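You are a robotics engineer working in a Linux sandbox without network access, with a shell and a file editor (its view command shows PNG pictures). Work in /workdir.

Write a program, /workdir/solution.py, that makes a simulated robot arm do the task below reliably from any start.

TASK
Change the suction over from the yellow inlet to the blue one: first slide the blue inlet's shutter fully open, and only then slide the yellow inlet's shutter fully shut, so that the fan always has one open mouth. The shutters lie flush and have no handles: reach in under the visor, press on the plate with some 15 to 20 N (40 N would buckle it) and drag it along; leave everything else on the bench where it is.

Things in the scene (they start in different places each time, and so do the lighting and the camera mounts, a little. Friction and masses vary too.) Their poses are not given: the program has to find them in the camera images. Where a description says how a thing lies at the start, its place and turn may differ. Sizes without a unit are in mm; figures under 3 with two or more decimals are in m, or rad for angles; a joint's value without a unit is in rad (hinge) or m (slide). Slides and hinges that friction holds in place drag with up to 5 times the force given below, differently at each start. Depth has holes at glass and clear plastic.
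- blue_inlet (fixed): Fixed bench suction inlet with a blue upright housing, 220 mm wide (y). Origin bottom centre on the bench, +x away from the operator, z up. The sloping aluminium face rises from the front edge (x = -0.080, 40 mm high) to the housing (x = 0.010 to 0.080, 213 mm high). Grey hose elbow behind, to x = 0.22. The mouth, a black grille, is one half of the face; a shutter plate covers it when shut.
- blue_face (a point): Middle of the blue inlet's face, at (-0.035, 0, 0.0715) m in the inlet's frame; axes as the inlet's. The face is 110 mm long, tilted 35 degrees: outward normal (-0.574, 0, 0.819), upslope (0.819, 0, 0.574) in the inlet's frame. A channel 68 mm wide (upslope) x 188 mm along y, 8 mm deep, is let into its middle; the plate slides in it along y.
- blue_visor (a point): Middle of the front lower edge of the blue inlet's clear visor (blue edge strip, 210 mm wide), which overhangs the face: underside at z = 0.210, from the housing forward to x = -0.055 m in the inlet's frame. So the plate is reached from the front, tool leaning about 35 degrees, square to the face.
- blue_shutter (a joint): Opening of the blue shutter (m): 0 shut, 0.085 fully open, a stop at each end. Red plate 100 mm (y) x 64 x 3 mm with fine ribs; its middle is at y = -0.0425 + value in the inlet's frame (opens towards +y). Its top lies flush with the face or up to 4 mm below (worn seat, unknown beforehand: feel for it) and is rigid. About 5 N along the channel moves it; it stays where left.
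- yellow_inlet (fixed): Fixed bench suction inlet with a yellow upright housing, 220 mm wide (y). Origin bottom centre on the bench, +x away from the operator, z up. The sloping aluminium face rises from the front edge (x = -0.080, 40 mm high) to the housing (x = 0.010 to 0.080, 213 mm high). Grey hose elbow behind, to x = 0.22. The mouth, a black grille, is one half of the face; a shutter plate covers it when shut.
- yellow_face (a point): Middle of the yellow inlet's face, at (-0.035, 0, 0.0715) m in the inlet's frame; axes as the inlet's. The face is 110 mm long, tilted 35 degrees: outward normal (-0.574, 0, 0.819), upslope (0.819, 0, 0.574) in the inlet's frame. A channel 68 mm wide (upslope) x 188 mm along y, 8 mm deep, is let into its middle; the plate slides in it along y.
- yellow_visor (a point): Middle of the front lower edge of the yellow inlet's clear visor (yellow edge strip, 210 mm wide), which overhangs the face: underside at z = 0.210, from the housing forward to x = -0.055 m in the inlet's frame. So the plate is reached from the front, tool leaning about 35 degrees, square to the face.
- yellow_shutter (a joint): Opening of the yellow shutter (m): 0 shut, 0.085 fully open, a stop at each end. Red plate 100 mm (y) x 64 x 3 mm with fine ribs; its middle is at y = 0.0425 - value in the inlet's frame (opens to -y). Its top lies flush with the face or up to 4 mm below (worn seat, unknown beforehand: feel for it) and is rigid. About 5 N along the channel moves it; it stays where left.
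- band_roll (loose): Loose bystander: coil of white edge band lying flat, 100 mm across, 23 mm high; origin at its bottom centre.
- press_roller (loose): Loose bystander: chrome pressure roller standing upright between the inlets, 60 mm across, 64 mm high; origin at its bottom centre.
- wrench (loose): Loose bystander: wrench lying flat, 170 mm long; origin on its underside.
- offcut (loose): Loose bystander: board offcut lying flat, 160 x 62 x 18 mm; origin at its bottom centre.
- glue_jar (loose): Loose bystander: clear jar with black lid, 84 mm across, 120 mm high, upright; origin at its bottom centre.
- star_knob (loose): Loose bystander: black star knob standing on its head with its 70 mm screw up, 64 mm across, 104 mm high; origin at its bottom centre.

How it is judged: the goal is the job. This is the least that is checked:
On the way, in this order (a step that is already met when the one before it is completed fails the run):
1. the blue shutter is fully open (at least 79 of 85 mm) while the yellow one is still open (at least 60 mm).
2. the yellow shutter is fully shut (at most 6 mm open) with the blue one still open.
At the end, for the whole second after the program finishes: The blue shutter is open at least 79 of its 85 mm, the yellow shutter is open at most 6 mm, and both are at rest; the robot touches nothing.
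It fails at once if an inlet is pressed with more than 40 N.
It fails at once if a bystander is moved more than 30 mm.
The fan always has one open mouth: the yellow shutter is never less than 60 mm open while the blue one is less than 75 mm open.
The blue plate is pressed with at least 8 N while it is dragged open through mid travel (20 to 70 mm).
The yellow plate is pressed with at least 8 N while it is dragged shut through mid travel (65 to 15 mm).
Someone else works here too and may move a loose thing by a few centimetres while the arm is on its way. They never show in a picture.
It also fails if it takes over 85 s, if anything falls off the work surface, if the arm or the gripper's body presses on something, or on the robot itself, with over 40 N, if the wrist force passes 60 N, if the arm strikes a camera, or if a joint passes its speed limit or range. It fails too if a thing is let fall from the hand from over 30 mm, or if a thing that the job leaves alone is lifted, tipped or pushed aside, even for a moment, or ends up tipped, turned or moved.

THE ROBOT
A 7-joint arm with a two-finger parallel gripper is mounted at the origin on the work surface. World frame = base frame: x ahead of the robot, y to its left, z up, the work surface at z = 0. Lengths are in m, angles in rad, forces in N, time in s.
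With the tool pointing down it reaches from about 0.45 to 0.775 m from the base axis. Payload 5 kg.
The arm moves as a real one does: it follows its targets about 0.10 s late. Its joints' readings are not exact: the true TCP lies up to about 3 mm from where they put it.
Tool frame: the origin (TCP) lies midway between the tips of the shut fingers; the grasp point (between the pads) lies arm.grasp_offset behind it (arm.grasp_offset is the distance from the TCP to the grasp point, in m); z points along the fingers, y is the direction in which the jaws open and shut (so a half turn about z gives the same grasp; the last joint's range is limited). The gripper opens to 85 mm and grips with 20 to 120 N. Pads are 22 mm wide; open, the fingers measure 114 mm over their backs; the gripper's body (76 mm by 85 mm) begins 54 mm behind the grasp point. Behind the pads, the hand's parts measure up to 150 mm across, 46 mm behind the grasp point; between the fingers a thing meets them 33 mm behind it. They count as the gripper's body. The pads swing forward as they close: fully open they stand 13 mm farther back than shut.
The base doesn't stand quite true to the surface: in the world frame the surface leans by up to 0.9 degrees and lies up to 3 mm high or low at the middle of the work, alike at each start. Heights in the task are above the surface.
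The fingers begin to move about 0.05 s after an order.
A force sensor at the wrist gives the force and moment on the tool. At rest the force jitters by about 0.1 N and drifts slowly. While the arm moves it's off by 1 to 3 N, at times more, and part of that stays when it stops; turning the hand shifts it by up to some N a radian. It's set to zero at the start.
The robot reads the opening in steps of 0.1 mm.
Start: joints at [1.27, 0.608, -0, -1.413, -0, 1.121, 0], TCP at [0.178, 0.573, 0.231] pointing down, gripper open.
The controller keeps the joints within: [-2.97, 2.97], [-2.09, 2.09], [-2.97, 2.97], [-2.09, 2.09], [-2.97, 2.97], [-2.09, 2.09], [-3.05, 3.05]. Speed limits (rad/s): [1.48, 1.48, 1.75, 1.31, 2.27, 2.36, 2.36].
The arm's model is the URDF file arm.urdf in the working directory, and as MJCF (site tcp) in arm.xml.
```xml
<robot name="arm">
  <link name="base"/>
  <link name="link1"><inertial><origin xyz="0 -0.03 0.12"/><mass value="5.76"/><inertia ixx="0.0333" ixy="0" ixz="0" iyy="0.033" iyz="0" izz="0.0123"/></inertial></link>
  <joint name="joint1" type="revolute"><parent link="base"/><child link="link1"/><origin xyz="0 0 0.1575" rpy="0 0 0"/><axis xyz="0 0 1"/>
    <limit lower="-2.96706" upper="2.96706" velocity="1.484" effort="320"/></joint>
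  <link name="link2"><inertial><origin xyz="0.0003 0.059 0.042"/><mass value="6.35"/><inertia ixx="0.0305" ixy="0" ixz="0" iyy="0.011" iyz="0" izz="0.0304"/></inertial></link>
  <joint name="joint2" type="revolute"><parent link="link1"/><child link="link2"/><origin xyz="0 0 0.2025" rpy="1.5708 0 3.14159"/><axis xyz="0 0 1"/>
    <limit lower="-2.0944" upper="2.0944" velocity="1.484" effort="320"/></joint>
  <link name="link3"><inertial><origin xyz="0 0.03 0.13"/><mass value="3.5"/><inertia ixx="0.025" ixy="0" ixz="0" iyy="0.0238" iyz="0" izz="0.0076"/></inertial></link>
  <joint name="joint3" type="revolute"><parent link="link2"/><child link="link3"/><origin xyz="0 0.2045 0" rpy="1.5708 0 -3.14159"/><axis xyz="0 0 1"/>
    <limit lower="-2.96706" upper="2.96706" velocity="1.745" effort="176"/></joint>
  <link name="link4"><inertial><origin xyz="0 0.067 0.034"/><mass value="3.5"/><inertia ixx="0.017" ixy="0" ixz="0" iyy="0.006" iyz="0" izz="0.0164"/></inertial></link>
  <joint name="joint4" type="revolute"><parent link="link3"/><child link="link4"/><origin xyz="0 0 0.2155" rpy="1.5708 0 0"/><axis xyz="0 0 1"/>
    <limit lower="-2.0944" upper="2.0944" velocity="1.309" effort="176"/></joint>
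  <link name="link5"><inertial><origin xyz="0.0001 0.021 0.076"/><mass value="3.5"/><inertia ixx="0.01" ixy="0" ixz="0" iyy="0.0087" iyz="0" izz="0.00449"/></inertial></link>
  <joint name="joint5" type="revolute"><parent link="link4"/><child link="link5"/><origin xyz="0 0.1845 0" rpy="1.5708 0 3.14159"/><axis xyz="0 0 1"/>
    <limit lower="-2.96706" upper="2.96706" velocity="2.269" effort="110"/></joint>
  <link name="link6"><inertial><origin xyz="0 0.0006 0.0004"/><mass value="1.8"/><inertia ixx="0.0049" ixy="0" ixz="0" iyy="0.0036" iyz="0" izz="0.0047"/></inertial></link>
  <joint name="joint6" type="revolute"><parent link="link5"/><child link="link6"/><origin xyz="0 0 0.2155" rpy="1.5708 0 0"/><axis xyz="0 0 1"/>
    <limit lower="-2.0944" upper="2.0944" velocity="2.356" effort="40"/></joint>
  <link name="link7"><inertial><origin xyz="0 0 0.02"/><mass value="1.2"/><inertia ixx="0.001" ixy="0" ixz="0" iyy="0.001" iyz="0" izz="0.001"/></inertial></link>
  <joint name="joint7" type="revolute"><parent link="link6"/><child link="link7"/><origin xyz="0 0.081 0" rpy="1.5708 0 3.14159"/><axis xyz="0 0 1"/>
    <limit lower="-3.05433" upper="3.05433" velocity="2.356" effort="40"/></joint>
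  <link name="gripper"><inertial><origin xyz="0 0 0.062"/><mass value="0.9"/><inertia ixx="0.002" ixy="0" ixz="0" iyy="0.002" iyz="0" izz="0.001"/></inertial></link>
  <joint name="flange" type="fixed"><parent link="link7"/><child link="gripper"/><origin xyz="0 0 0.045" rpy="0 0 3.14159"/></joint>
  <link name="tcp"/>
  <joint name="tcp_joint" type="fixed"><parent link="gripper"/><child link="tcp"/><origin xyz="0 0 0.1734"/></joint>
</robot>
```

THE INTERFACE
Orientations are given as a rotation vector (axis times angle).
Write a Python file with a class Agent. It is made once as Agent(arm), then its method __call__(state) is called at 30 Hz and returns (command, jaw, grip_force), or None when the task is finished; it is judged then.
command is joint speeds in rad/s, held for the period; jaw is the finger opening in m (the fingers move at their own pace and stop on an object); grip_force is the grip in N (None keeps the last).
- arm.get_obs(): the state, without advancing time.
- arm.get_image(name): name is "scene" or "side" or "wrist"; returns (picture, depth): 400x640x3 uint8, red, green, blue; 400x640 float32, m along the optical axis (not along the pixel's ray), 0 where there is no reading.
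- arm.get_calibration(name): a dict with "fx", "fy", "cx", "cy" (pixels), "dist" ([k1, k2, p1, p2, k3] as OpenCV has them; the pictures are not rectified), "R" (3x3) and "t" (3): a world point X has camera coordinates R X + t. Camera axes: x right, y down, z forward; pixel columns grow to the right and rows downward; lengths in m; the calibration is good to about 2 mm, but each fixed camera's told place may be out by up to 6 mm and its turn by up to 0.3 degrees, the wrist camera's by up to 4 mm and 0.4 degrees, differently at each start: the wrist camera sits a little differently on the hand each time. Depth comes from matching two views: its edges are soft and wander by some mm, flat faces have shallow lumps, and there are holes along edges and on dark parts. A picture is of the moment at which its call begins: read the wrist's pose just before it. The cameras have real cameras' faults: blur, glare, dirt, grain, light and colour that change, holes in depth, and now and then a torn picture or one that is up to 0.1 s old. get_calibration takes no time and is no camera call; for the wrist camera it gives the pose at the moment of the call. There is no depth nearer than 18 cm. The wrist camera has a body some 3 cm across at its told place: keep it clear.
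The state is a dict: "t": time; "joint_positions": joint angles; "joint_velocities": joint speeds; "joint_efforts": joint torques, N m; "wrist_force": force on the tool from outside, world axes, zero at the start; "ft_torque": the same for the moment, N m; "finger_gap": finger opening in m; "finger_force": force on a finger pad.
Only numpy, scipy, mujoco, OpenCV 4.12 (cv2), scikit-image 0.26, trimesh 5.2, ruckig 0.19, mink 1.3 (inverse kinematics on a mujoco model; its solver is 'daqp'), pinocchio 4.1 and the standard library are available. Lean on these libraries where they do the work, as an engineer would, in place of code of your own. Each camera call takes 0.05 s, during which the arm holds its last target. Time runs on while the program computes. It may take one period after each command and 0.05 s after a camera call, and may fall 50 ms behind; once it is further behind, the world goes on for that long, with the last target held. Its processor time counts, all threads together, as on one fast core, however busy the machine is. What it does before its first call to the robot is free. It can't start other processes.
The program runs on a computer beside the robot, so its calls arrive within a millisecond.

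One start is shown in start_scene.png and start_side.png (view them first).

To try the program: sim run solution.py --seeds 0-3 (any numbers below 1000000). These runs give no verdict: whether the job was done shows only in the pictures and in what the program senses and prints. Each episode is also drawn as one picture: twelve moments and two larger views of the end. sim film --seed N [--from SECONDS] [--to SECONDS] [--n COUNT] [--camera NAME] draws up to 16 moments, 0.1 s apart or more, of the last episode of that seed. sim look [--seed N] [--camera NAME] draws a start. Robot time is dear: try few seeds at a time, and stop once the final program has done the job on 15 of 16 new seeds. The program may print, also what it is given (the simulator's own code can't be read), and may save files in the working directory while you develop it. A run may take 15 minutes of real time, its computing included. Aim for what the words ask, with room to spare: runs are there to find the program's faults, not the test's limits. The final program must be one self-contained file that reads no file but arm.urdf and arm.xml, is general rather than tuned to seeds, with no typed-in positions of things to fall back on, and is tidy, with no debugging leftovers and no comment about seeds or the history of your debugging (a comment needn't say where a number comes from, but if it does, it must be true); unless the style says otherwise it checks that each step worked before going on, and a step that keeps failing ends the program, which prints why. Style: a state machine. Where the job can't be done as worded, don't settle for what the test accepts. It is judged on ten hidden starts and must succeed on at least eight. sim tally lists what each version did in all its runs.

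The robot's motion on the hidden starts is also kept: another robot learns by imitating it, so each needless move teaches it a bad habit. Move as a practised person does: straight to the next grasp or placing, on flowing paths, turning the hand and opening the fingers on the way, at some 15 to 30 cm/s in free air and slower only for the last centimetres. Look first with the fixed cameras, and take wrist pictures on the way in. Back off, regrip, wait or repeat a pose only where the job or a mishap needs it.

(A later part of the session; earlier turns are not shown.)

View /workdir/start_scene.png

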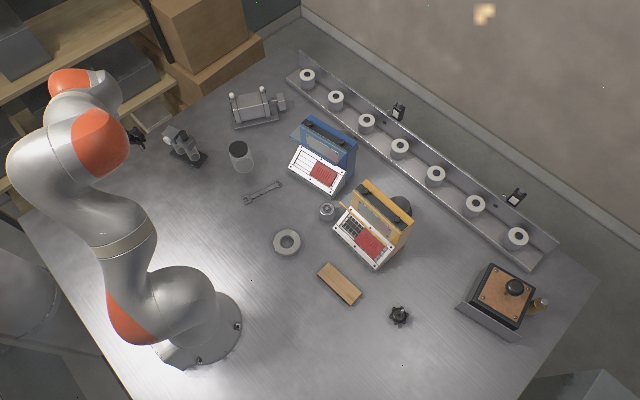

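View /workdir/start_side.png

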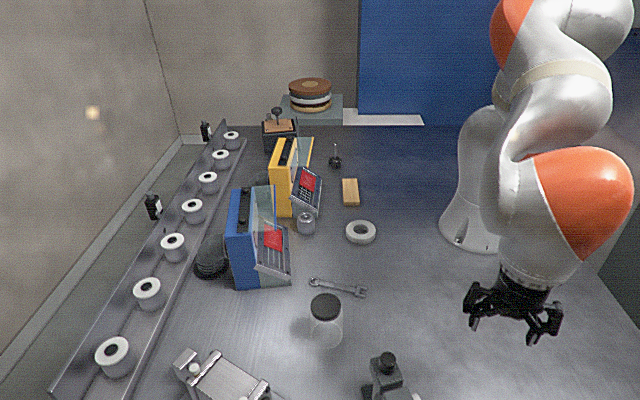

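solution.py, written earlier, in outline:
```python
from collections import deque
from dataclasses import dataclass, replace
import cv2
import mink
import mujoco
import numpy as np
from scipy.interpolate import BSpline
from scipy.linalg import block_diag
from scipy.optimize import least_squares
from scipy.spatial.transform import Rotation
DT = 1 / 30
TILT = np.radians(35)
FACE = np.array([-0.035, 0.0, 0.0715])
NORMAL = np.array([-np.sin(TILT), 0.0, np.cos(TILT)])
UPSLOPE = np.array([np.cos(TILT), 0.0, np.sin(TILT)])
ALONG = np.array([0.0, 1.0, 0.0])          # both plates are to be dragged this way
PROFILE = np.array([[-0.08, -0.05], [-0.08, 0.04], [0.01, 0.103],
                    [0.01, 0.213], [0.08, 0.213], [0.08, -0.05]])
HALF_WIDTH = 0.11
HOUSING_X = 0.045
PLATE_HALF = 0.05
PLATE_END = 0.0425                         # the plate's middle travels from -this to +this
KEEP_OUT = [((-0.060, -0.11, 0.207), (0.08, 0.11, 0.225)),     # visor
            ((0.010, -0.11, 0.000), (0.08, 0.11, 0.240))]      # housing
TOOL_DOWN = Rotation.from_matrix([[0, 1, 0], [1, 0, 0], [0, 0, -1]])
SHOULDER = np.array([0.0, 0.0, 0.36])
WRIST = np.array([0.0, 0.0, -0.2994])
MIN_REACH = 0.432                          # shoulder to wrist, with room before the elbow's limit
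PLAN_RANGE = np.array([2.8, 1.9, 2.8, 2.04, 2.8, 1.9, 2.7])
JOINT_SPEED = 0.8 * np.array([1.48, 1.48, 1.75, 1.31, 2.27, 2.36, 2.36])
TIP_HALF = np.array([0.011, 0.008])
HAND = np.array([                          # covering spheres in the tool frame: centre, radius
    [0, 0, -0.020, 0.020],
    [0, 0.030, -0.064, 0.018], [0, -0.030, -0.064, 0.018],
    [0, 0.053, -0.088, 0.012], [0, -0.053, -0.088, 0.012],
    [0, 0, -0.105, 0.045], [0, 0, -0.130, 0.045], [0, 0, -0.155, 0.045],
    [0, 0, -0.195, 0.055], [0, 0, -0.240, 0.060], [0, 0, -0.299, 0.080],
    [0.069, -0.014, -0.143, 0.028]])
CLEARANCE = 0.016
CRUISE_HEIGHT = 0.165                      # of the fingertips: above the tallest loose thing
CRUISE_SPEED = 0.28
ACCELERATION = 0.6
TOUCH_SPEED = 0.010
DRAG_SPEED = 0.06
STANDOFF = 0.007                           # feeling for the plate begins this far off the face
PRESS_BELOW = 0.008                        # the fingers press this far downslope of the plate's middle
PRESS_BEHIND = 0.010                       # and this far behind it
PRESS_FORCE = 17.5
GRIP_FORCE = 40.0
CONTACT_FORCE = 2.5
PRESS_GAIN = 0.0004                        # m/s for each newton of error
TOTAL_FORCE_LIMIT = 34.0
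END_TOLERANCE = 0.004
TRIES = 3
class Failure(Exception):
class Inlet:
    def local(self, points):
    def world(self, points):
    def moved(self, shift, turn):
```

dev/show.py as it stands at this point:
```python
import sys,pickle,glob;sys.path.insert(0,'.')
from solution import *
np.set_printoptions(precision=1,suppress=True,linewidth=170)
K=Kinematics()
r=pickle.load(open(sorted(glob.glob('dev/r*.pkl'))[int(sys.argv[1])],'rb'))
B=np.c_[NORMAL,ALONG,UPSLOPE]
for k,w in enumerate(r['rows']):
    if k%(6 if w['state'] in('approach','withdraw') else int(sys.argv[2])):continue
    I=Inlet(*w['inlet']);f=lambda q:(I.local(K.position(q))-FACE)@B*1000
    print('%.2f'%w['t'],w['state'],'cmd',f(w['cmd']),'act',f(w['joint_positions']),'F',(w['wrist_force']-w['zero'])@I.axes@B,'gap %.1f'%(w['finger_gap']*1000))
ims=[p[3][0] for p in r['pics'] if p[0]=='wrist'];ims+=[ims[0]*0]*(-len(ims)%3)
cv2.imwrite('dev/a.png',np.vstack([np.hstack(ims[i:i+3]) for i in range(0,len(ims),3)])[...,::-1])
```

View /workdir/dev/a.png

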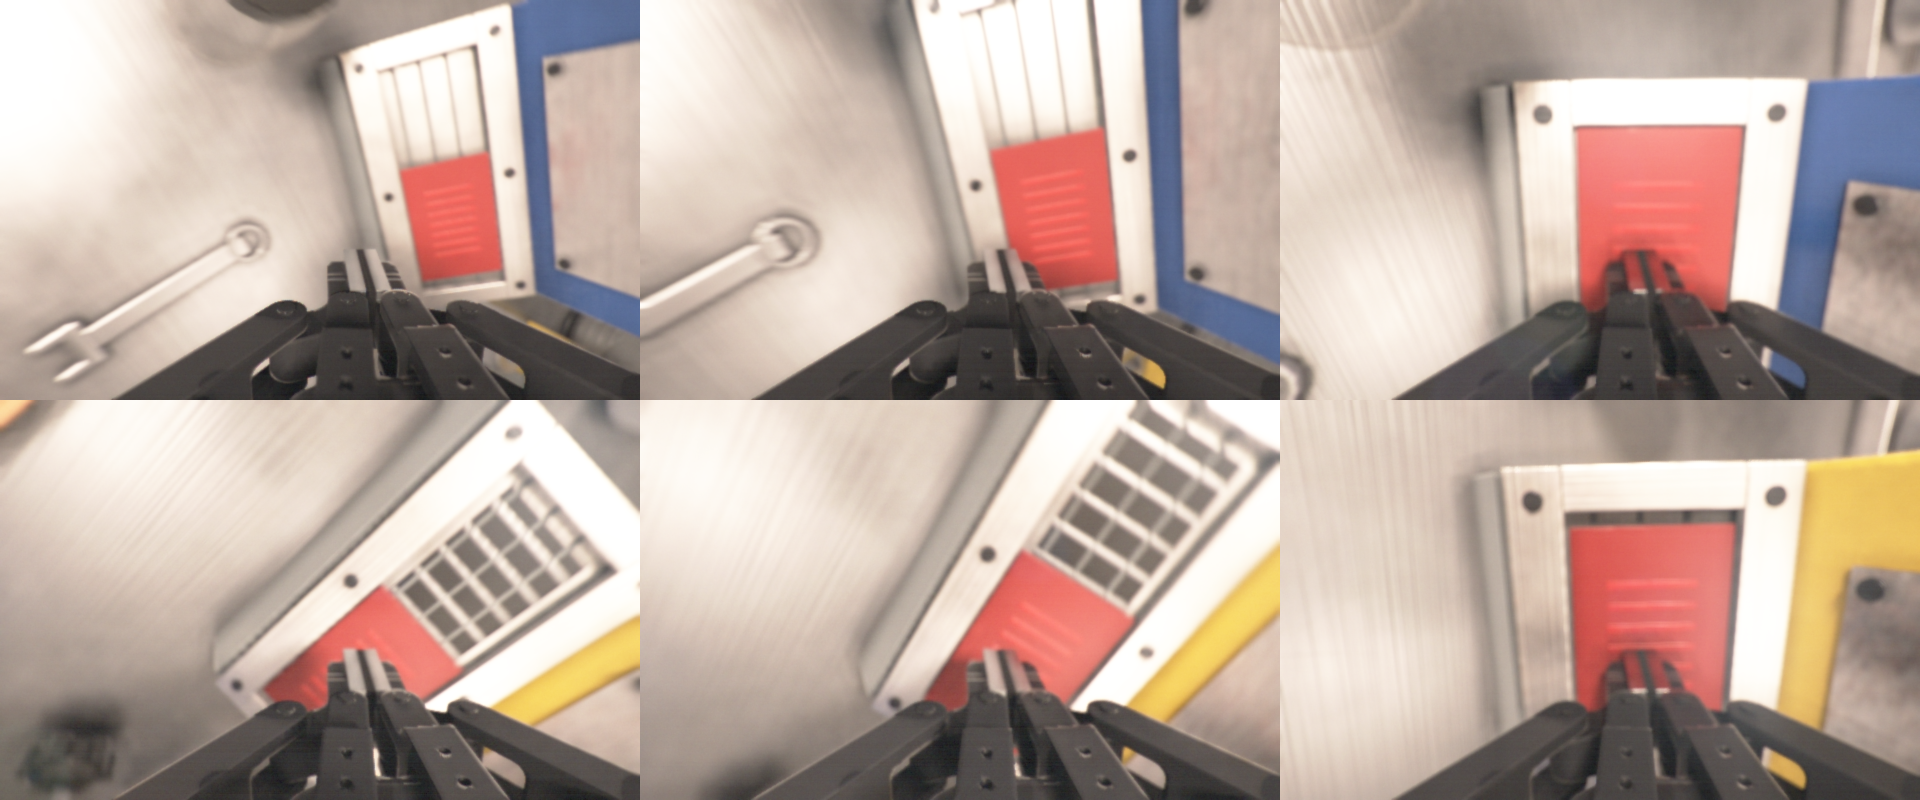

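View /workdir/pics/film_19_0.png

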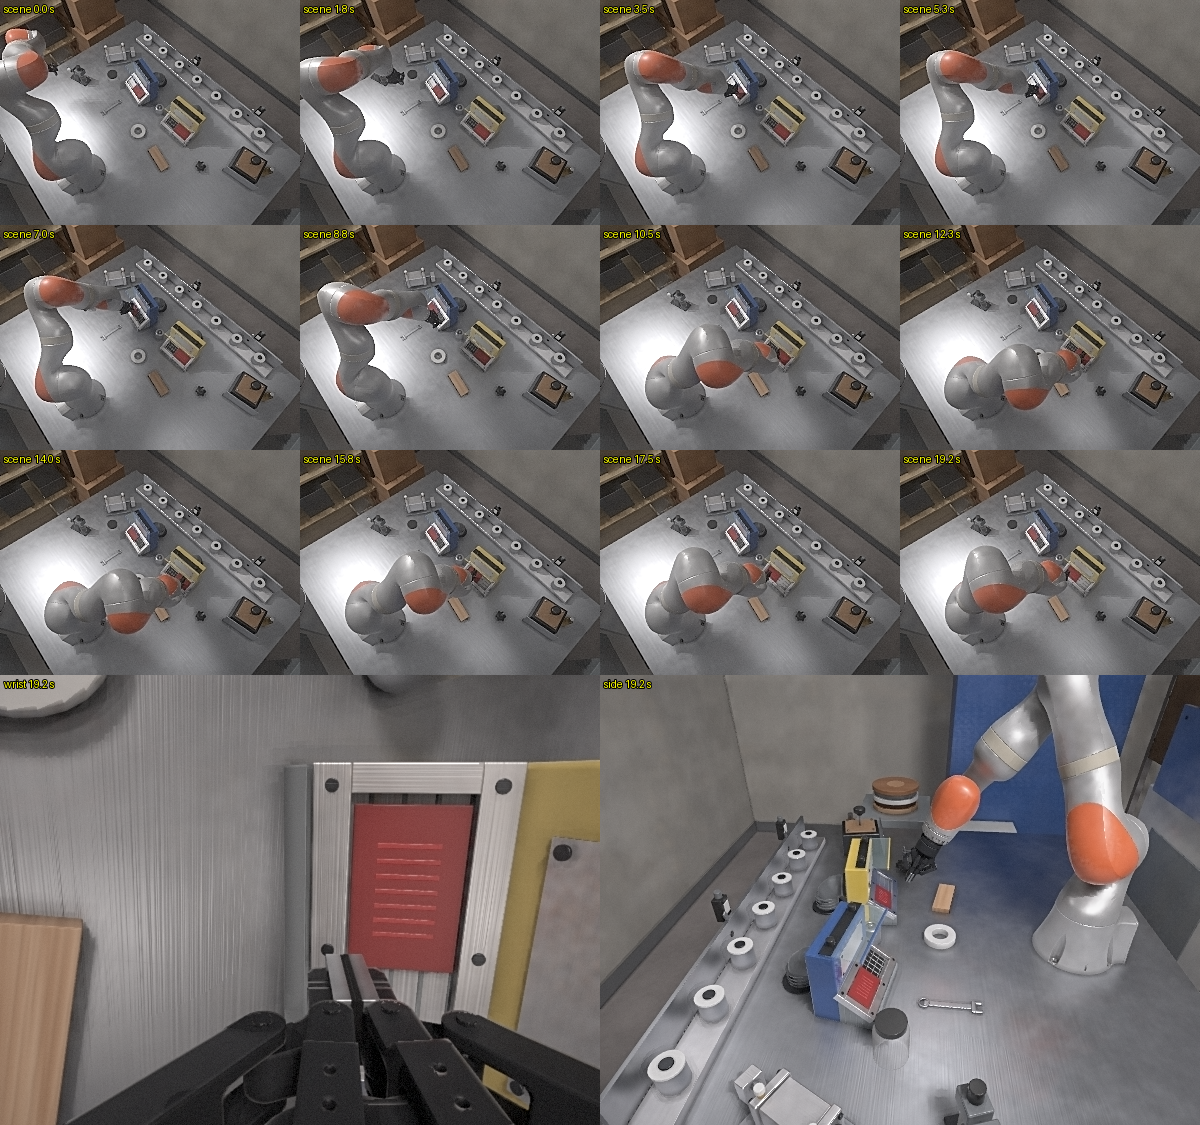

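```bash
cd /workdir; cat > dev/id.py <<'E'
import sys,pickle,glob;sys.path.insert(0,'.')
from solution import *
np.set_printoptions(precision=3,suppress=True,linewidth=170)
K=Kinematics()
r=pickle.load(open(sorted(glob.glob('dev/r*.pkl'))[0],'rb'));R=r['rows']
B=np.c_[NORMAL,ALONG,UPSLOPE]
for w in R:
    if 5.02<w['t']<5.5 or 7.0<w['t']<7.35 or 13.9<w['t']<14.4:
        I=Inlet(*w['inlet']);f=lambda q:(I.local(K.position(q))-FACE)@B*1000
        print('%.2f'%w['t'],w['state'],'cmd',f(w['cmd']),'act',f(w['joint_positions']),'F',((w['wrist_force']-w['zero'])@I.axes@B).round(1))
W=[w for w in R if 7.6<w['t']<10.1];c=np.array([w['cmd'] for w in W]);a=np.array([w['joint_positions'] for w in W])
dc=np.diff(c,axis=0);da=np.diff(a,axis=0);n=10
X=np.stack([dc[n-k:len(dc)-k].ravel() for k in range(1,n+1)],1);print(np.linalg.lstsq(X,da[n:].ravel(),rcond=None)[0])
class A:
    def __init__(s,p):s.p=p
    def get_calibration(s,n):return s.p[2]
    def get_image(s,n):return s.p[3]
o=[]
for p in r['pics'][2:]:
    v=View(A(p),'w');I=Inlet(*R[p[1]]['inlet'])
    al=np.arange(-.13,.13,.0005);ac=np.arange(-.075,.075,.0005)
    g=FACE+al[:,None,None]*ALONG+ac[None,:,None]*UPSLOPE
    im=v.colours_at(I.world(g)).astype(np.uint8)
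    gr=im.max(2).astype(np.float32);d=cv2.GaussianBlur(gr,(0,0),8)-cv2.GaussianBlur(gr,(0,0),3)
    pk=np.argwhere((d==cv2.dilate(d,np.ones((15,15))))&(d>35));print([(round(al[i]*1000,1),round(ac[j]*1000,1),int(d[i,j])) for i,j in pk if 38<abs(ac[j]*1000)<55 and gr[i,j]>0])
    o.append(im[::-1])
cv2.imwrite('dev/a.png',np.hstack(o)[...,::-1])
E
python3 dev/id.py | sed 's/np.float64//g'
```

View /workdir/dev/a.png

```text
5.03 touch cmd [ -0.81 -43.5   -8.  ] act [ -0.183 -43.5    -7.999] F [-0.1  0.2 -0.2]
5.07 touch cmd [ -0.977 -43.5    -8.   ] act [ -0.35  -43.502  -8.001] F [ 0.1  0.1 -0.2]
5.10 touch cmd [ -1.104 -43.5    -8.   ] act [ -0.502 -43.497  -7.991] F [ 8.  -0.4 -0.5]
5.13 touch cmd [ -1.119 -43.5    -8.   ] act [ -0.622 -43.493  -7.98 ] F [16.3 -1.3 -1.1]
5.17 drag cmd [ -1.042 -43.333  -8.   ] act [ -0.719 -43.486  -7.973] F [23.3 -2.3 -1.4]
5.20 drag cmd [ -0.905 -43.     -8.   ] act [ -0.782 -43.478  -7.965] F [27.8 -2.6 -1.7]
5.23 drag cmd [ -0.748 -42.5    -8.   ] act [ -0.797 -43.455  -7.966] F [29.3 -3.3 -1.6]
5.27 drag cmd [ -0.608 -41.833  -8.001] act [ -0.752 -43.37   -8.012] F [28.  -4.7 -1.5]
5.30 drag cmd [ -0.508 -41.     -8.001] act [ -0.704 -43.297  -8.015] F [25.  -6.3 -1.4]
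5.33 drag cmd [ -0.456 -40.     -8.001] act [ -0.644 -43.193  -8.034] F [21.4 -9.3 -0.8]
5.37 drag cmd [ -0.442 -38.833  -8.002] act [ -0.592 -43.051  -8.057] F [ 18.5 -12.6   0.1]
5.40 drag cmd [ -0.467 -37.5    -8.002] act [ -0.551 -42.66   -8.057] F [ 15.6 -12.4  -0.2]
5.43 drag cmd [ -0.517 -35.999  -8.003] act [ -0.522 -41.933  -8.055] F [ 13.7 -12.6   0.3]
5.47 drag cmd [ -0.572 -34.333  -8.003] act [ -0.511 -40.955  -8.057] F [ 13.3 -12.6   0.3]
7.03 drag cmd [-0.571 33.388 -8.   ] act [-0.575 30.606 -8.078] F [ 16.8 -12.2  -0.9]
7.07 drag cmd [-0.563 33.788 -8.   ] act [-0.578 30.979 -8.083] F [ 18.1 -15.3  -0.9]
7.10 drag cmd [-0.513 34.188 -8.   ] act [-0.612 31.057 -8.095] F [ 21.3 -17.5  -0.6]
7.13 drag cmd [-0.427 34.588 -8.   ] act [-0.636 31.153 -8.092] F [ 23.9 -20.4  -0.7]
7.17 check cmd [-0.319 34.588 -8.   ] act [-0.647 31.246 -8.095] F [ 25.6 -22.8  -0.3]
7.20 check cmd [-0.21  34.588 -8.   ] act [-0.645 31.335 -8.1  ] F [ 25.7 -25.1  -0.3]
7.23 check cmd [-0.123 34.588 -8.   ] act [-0.619 31.394 -8.102] F [ 24.  -25.7   0.1]
7.27 check cmd [-0.102 34.588 -8.   ] act [-0.571 31.506 -8.089] F [ 19.1 -21.   -0.5]
7.30 check cmd [-0.234 34.588 -8.   ] act [-0.46  32.233 -8.046] F [ 7.6 -8.9 -0.8]
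7.33 check cmd [-0.468 34.588 -8.   ] act [-0.311 33.456 -7.979] F [-0.1  1.   0.1]
13.93 touch cmd [ -5.35 -38.5   -8.  ] act [ -4.722 -38.498  -8.001] F [0.2 0.2 0.3]
13.97 touch cmd [ -5.494 -38.5    -8.   ] act [ -4.88  -38.505  -8.   ] F [6.7 0.6 0. ]
14.00 touch cmd [ -5.537 -38.5    -8.   ] act [ -5.006 -38.513  -7.993] F [14.2  1.6 -0.2]
14.03 touch cmd [ -5.491 -38.5    -8.   ] act [ -5.112 -38.519  -7.983] F [21.   2.3 -0.8]
14.07 drag cmd [ -5.379 -38.333  -8.   ] act [ -5.188 -38.527  -7.976] F [25.8  2.9 -1. ]
14.10 drag cmd [ -5.237 -38.     -8.   ] act [ -5.22  -38.529  -7.969] F [28.2  3.1 -1.2]
14.13 drag cmd [ -5.111 -37.5    -8.   ] act [ -5.204 -38.509  -7.966] F [26.9  2.3 -1.3]
14.17 drag cmd [ -5.035 -36.834  -8.   ] act [ -5.145 -38.457  -7.96 ] F [23.2  0.3 -1.4]
14.20 drag cmd [ -5.035 -36.001  -8.   ] act [ -5.061 -38.366  -7.953] F [17.5 -3.3 -1.5]
14.23 drag cmd [ -5.106 -35.002  -8.001] act [ -4.973 -38.215  -7.949] F [12.1 -5.9 -1.6]
14.27 drag cmd [ -5.219 -33.835  -8.001] act [ -4.922 -37.806  -7.962] F [ 9.  -6.2 -1.3]
14.30 drag cmd [ -5.338 -32.503  -8.001] act [ -4.915 -37.159  -7.984] F [ 8.5 -5.6 -1. ]
14.33 drag cmd [ -5.432 -31.003  -8.001] act [ -4.947 -36.312  -8.019] F [10.4 -5.8 -1.2]
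14.37 drag cmd [ -5.479 -29.337  -8.002] act [ -5.007 -35.208  -8.075] F [13.9 -5.8 -2. ]
[ 0.015  0.214  0.306  0.213  0.116  0.065  0.033  0.018 -0.006  0.026]
[((-101.0), (47.0), 54), ((-83.0), (-54.0), 35), ((-2.5), (-43.0), 61), ((-2.0), (46.0), 66), ((96.0), (-44.5), 42), ((96.5), (45.5), 47)]
[((-100.0), (45.5), 58), ((-2.5), (-44.5), 70), ((-1.5), (45.0), 73)]
[((13.5), (41.5), 35), ((96.5), (-44.0), 60), ((97.5), (46.0), 64)]
[((-89.0), (-43.5), 51), ((-5.0), (44.5), 46), ((7.5), (44.5), 46), ((10.0), (-44.5), 75)]
[((-88.0), (-45.0), 45), ((-35.5), (41.5), 41), ((-25.0), (43.5), 51), ((10.5), (-45.0), 77), ((11.5), (44.0), 48)]
[((108.0), (-45.0), 76), ((108.5), (43.5), 72)]
```

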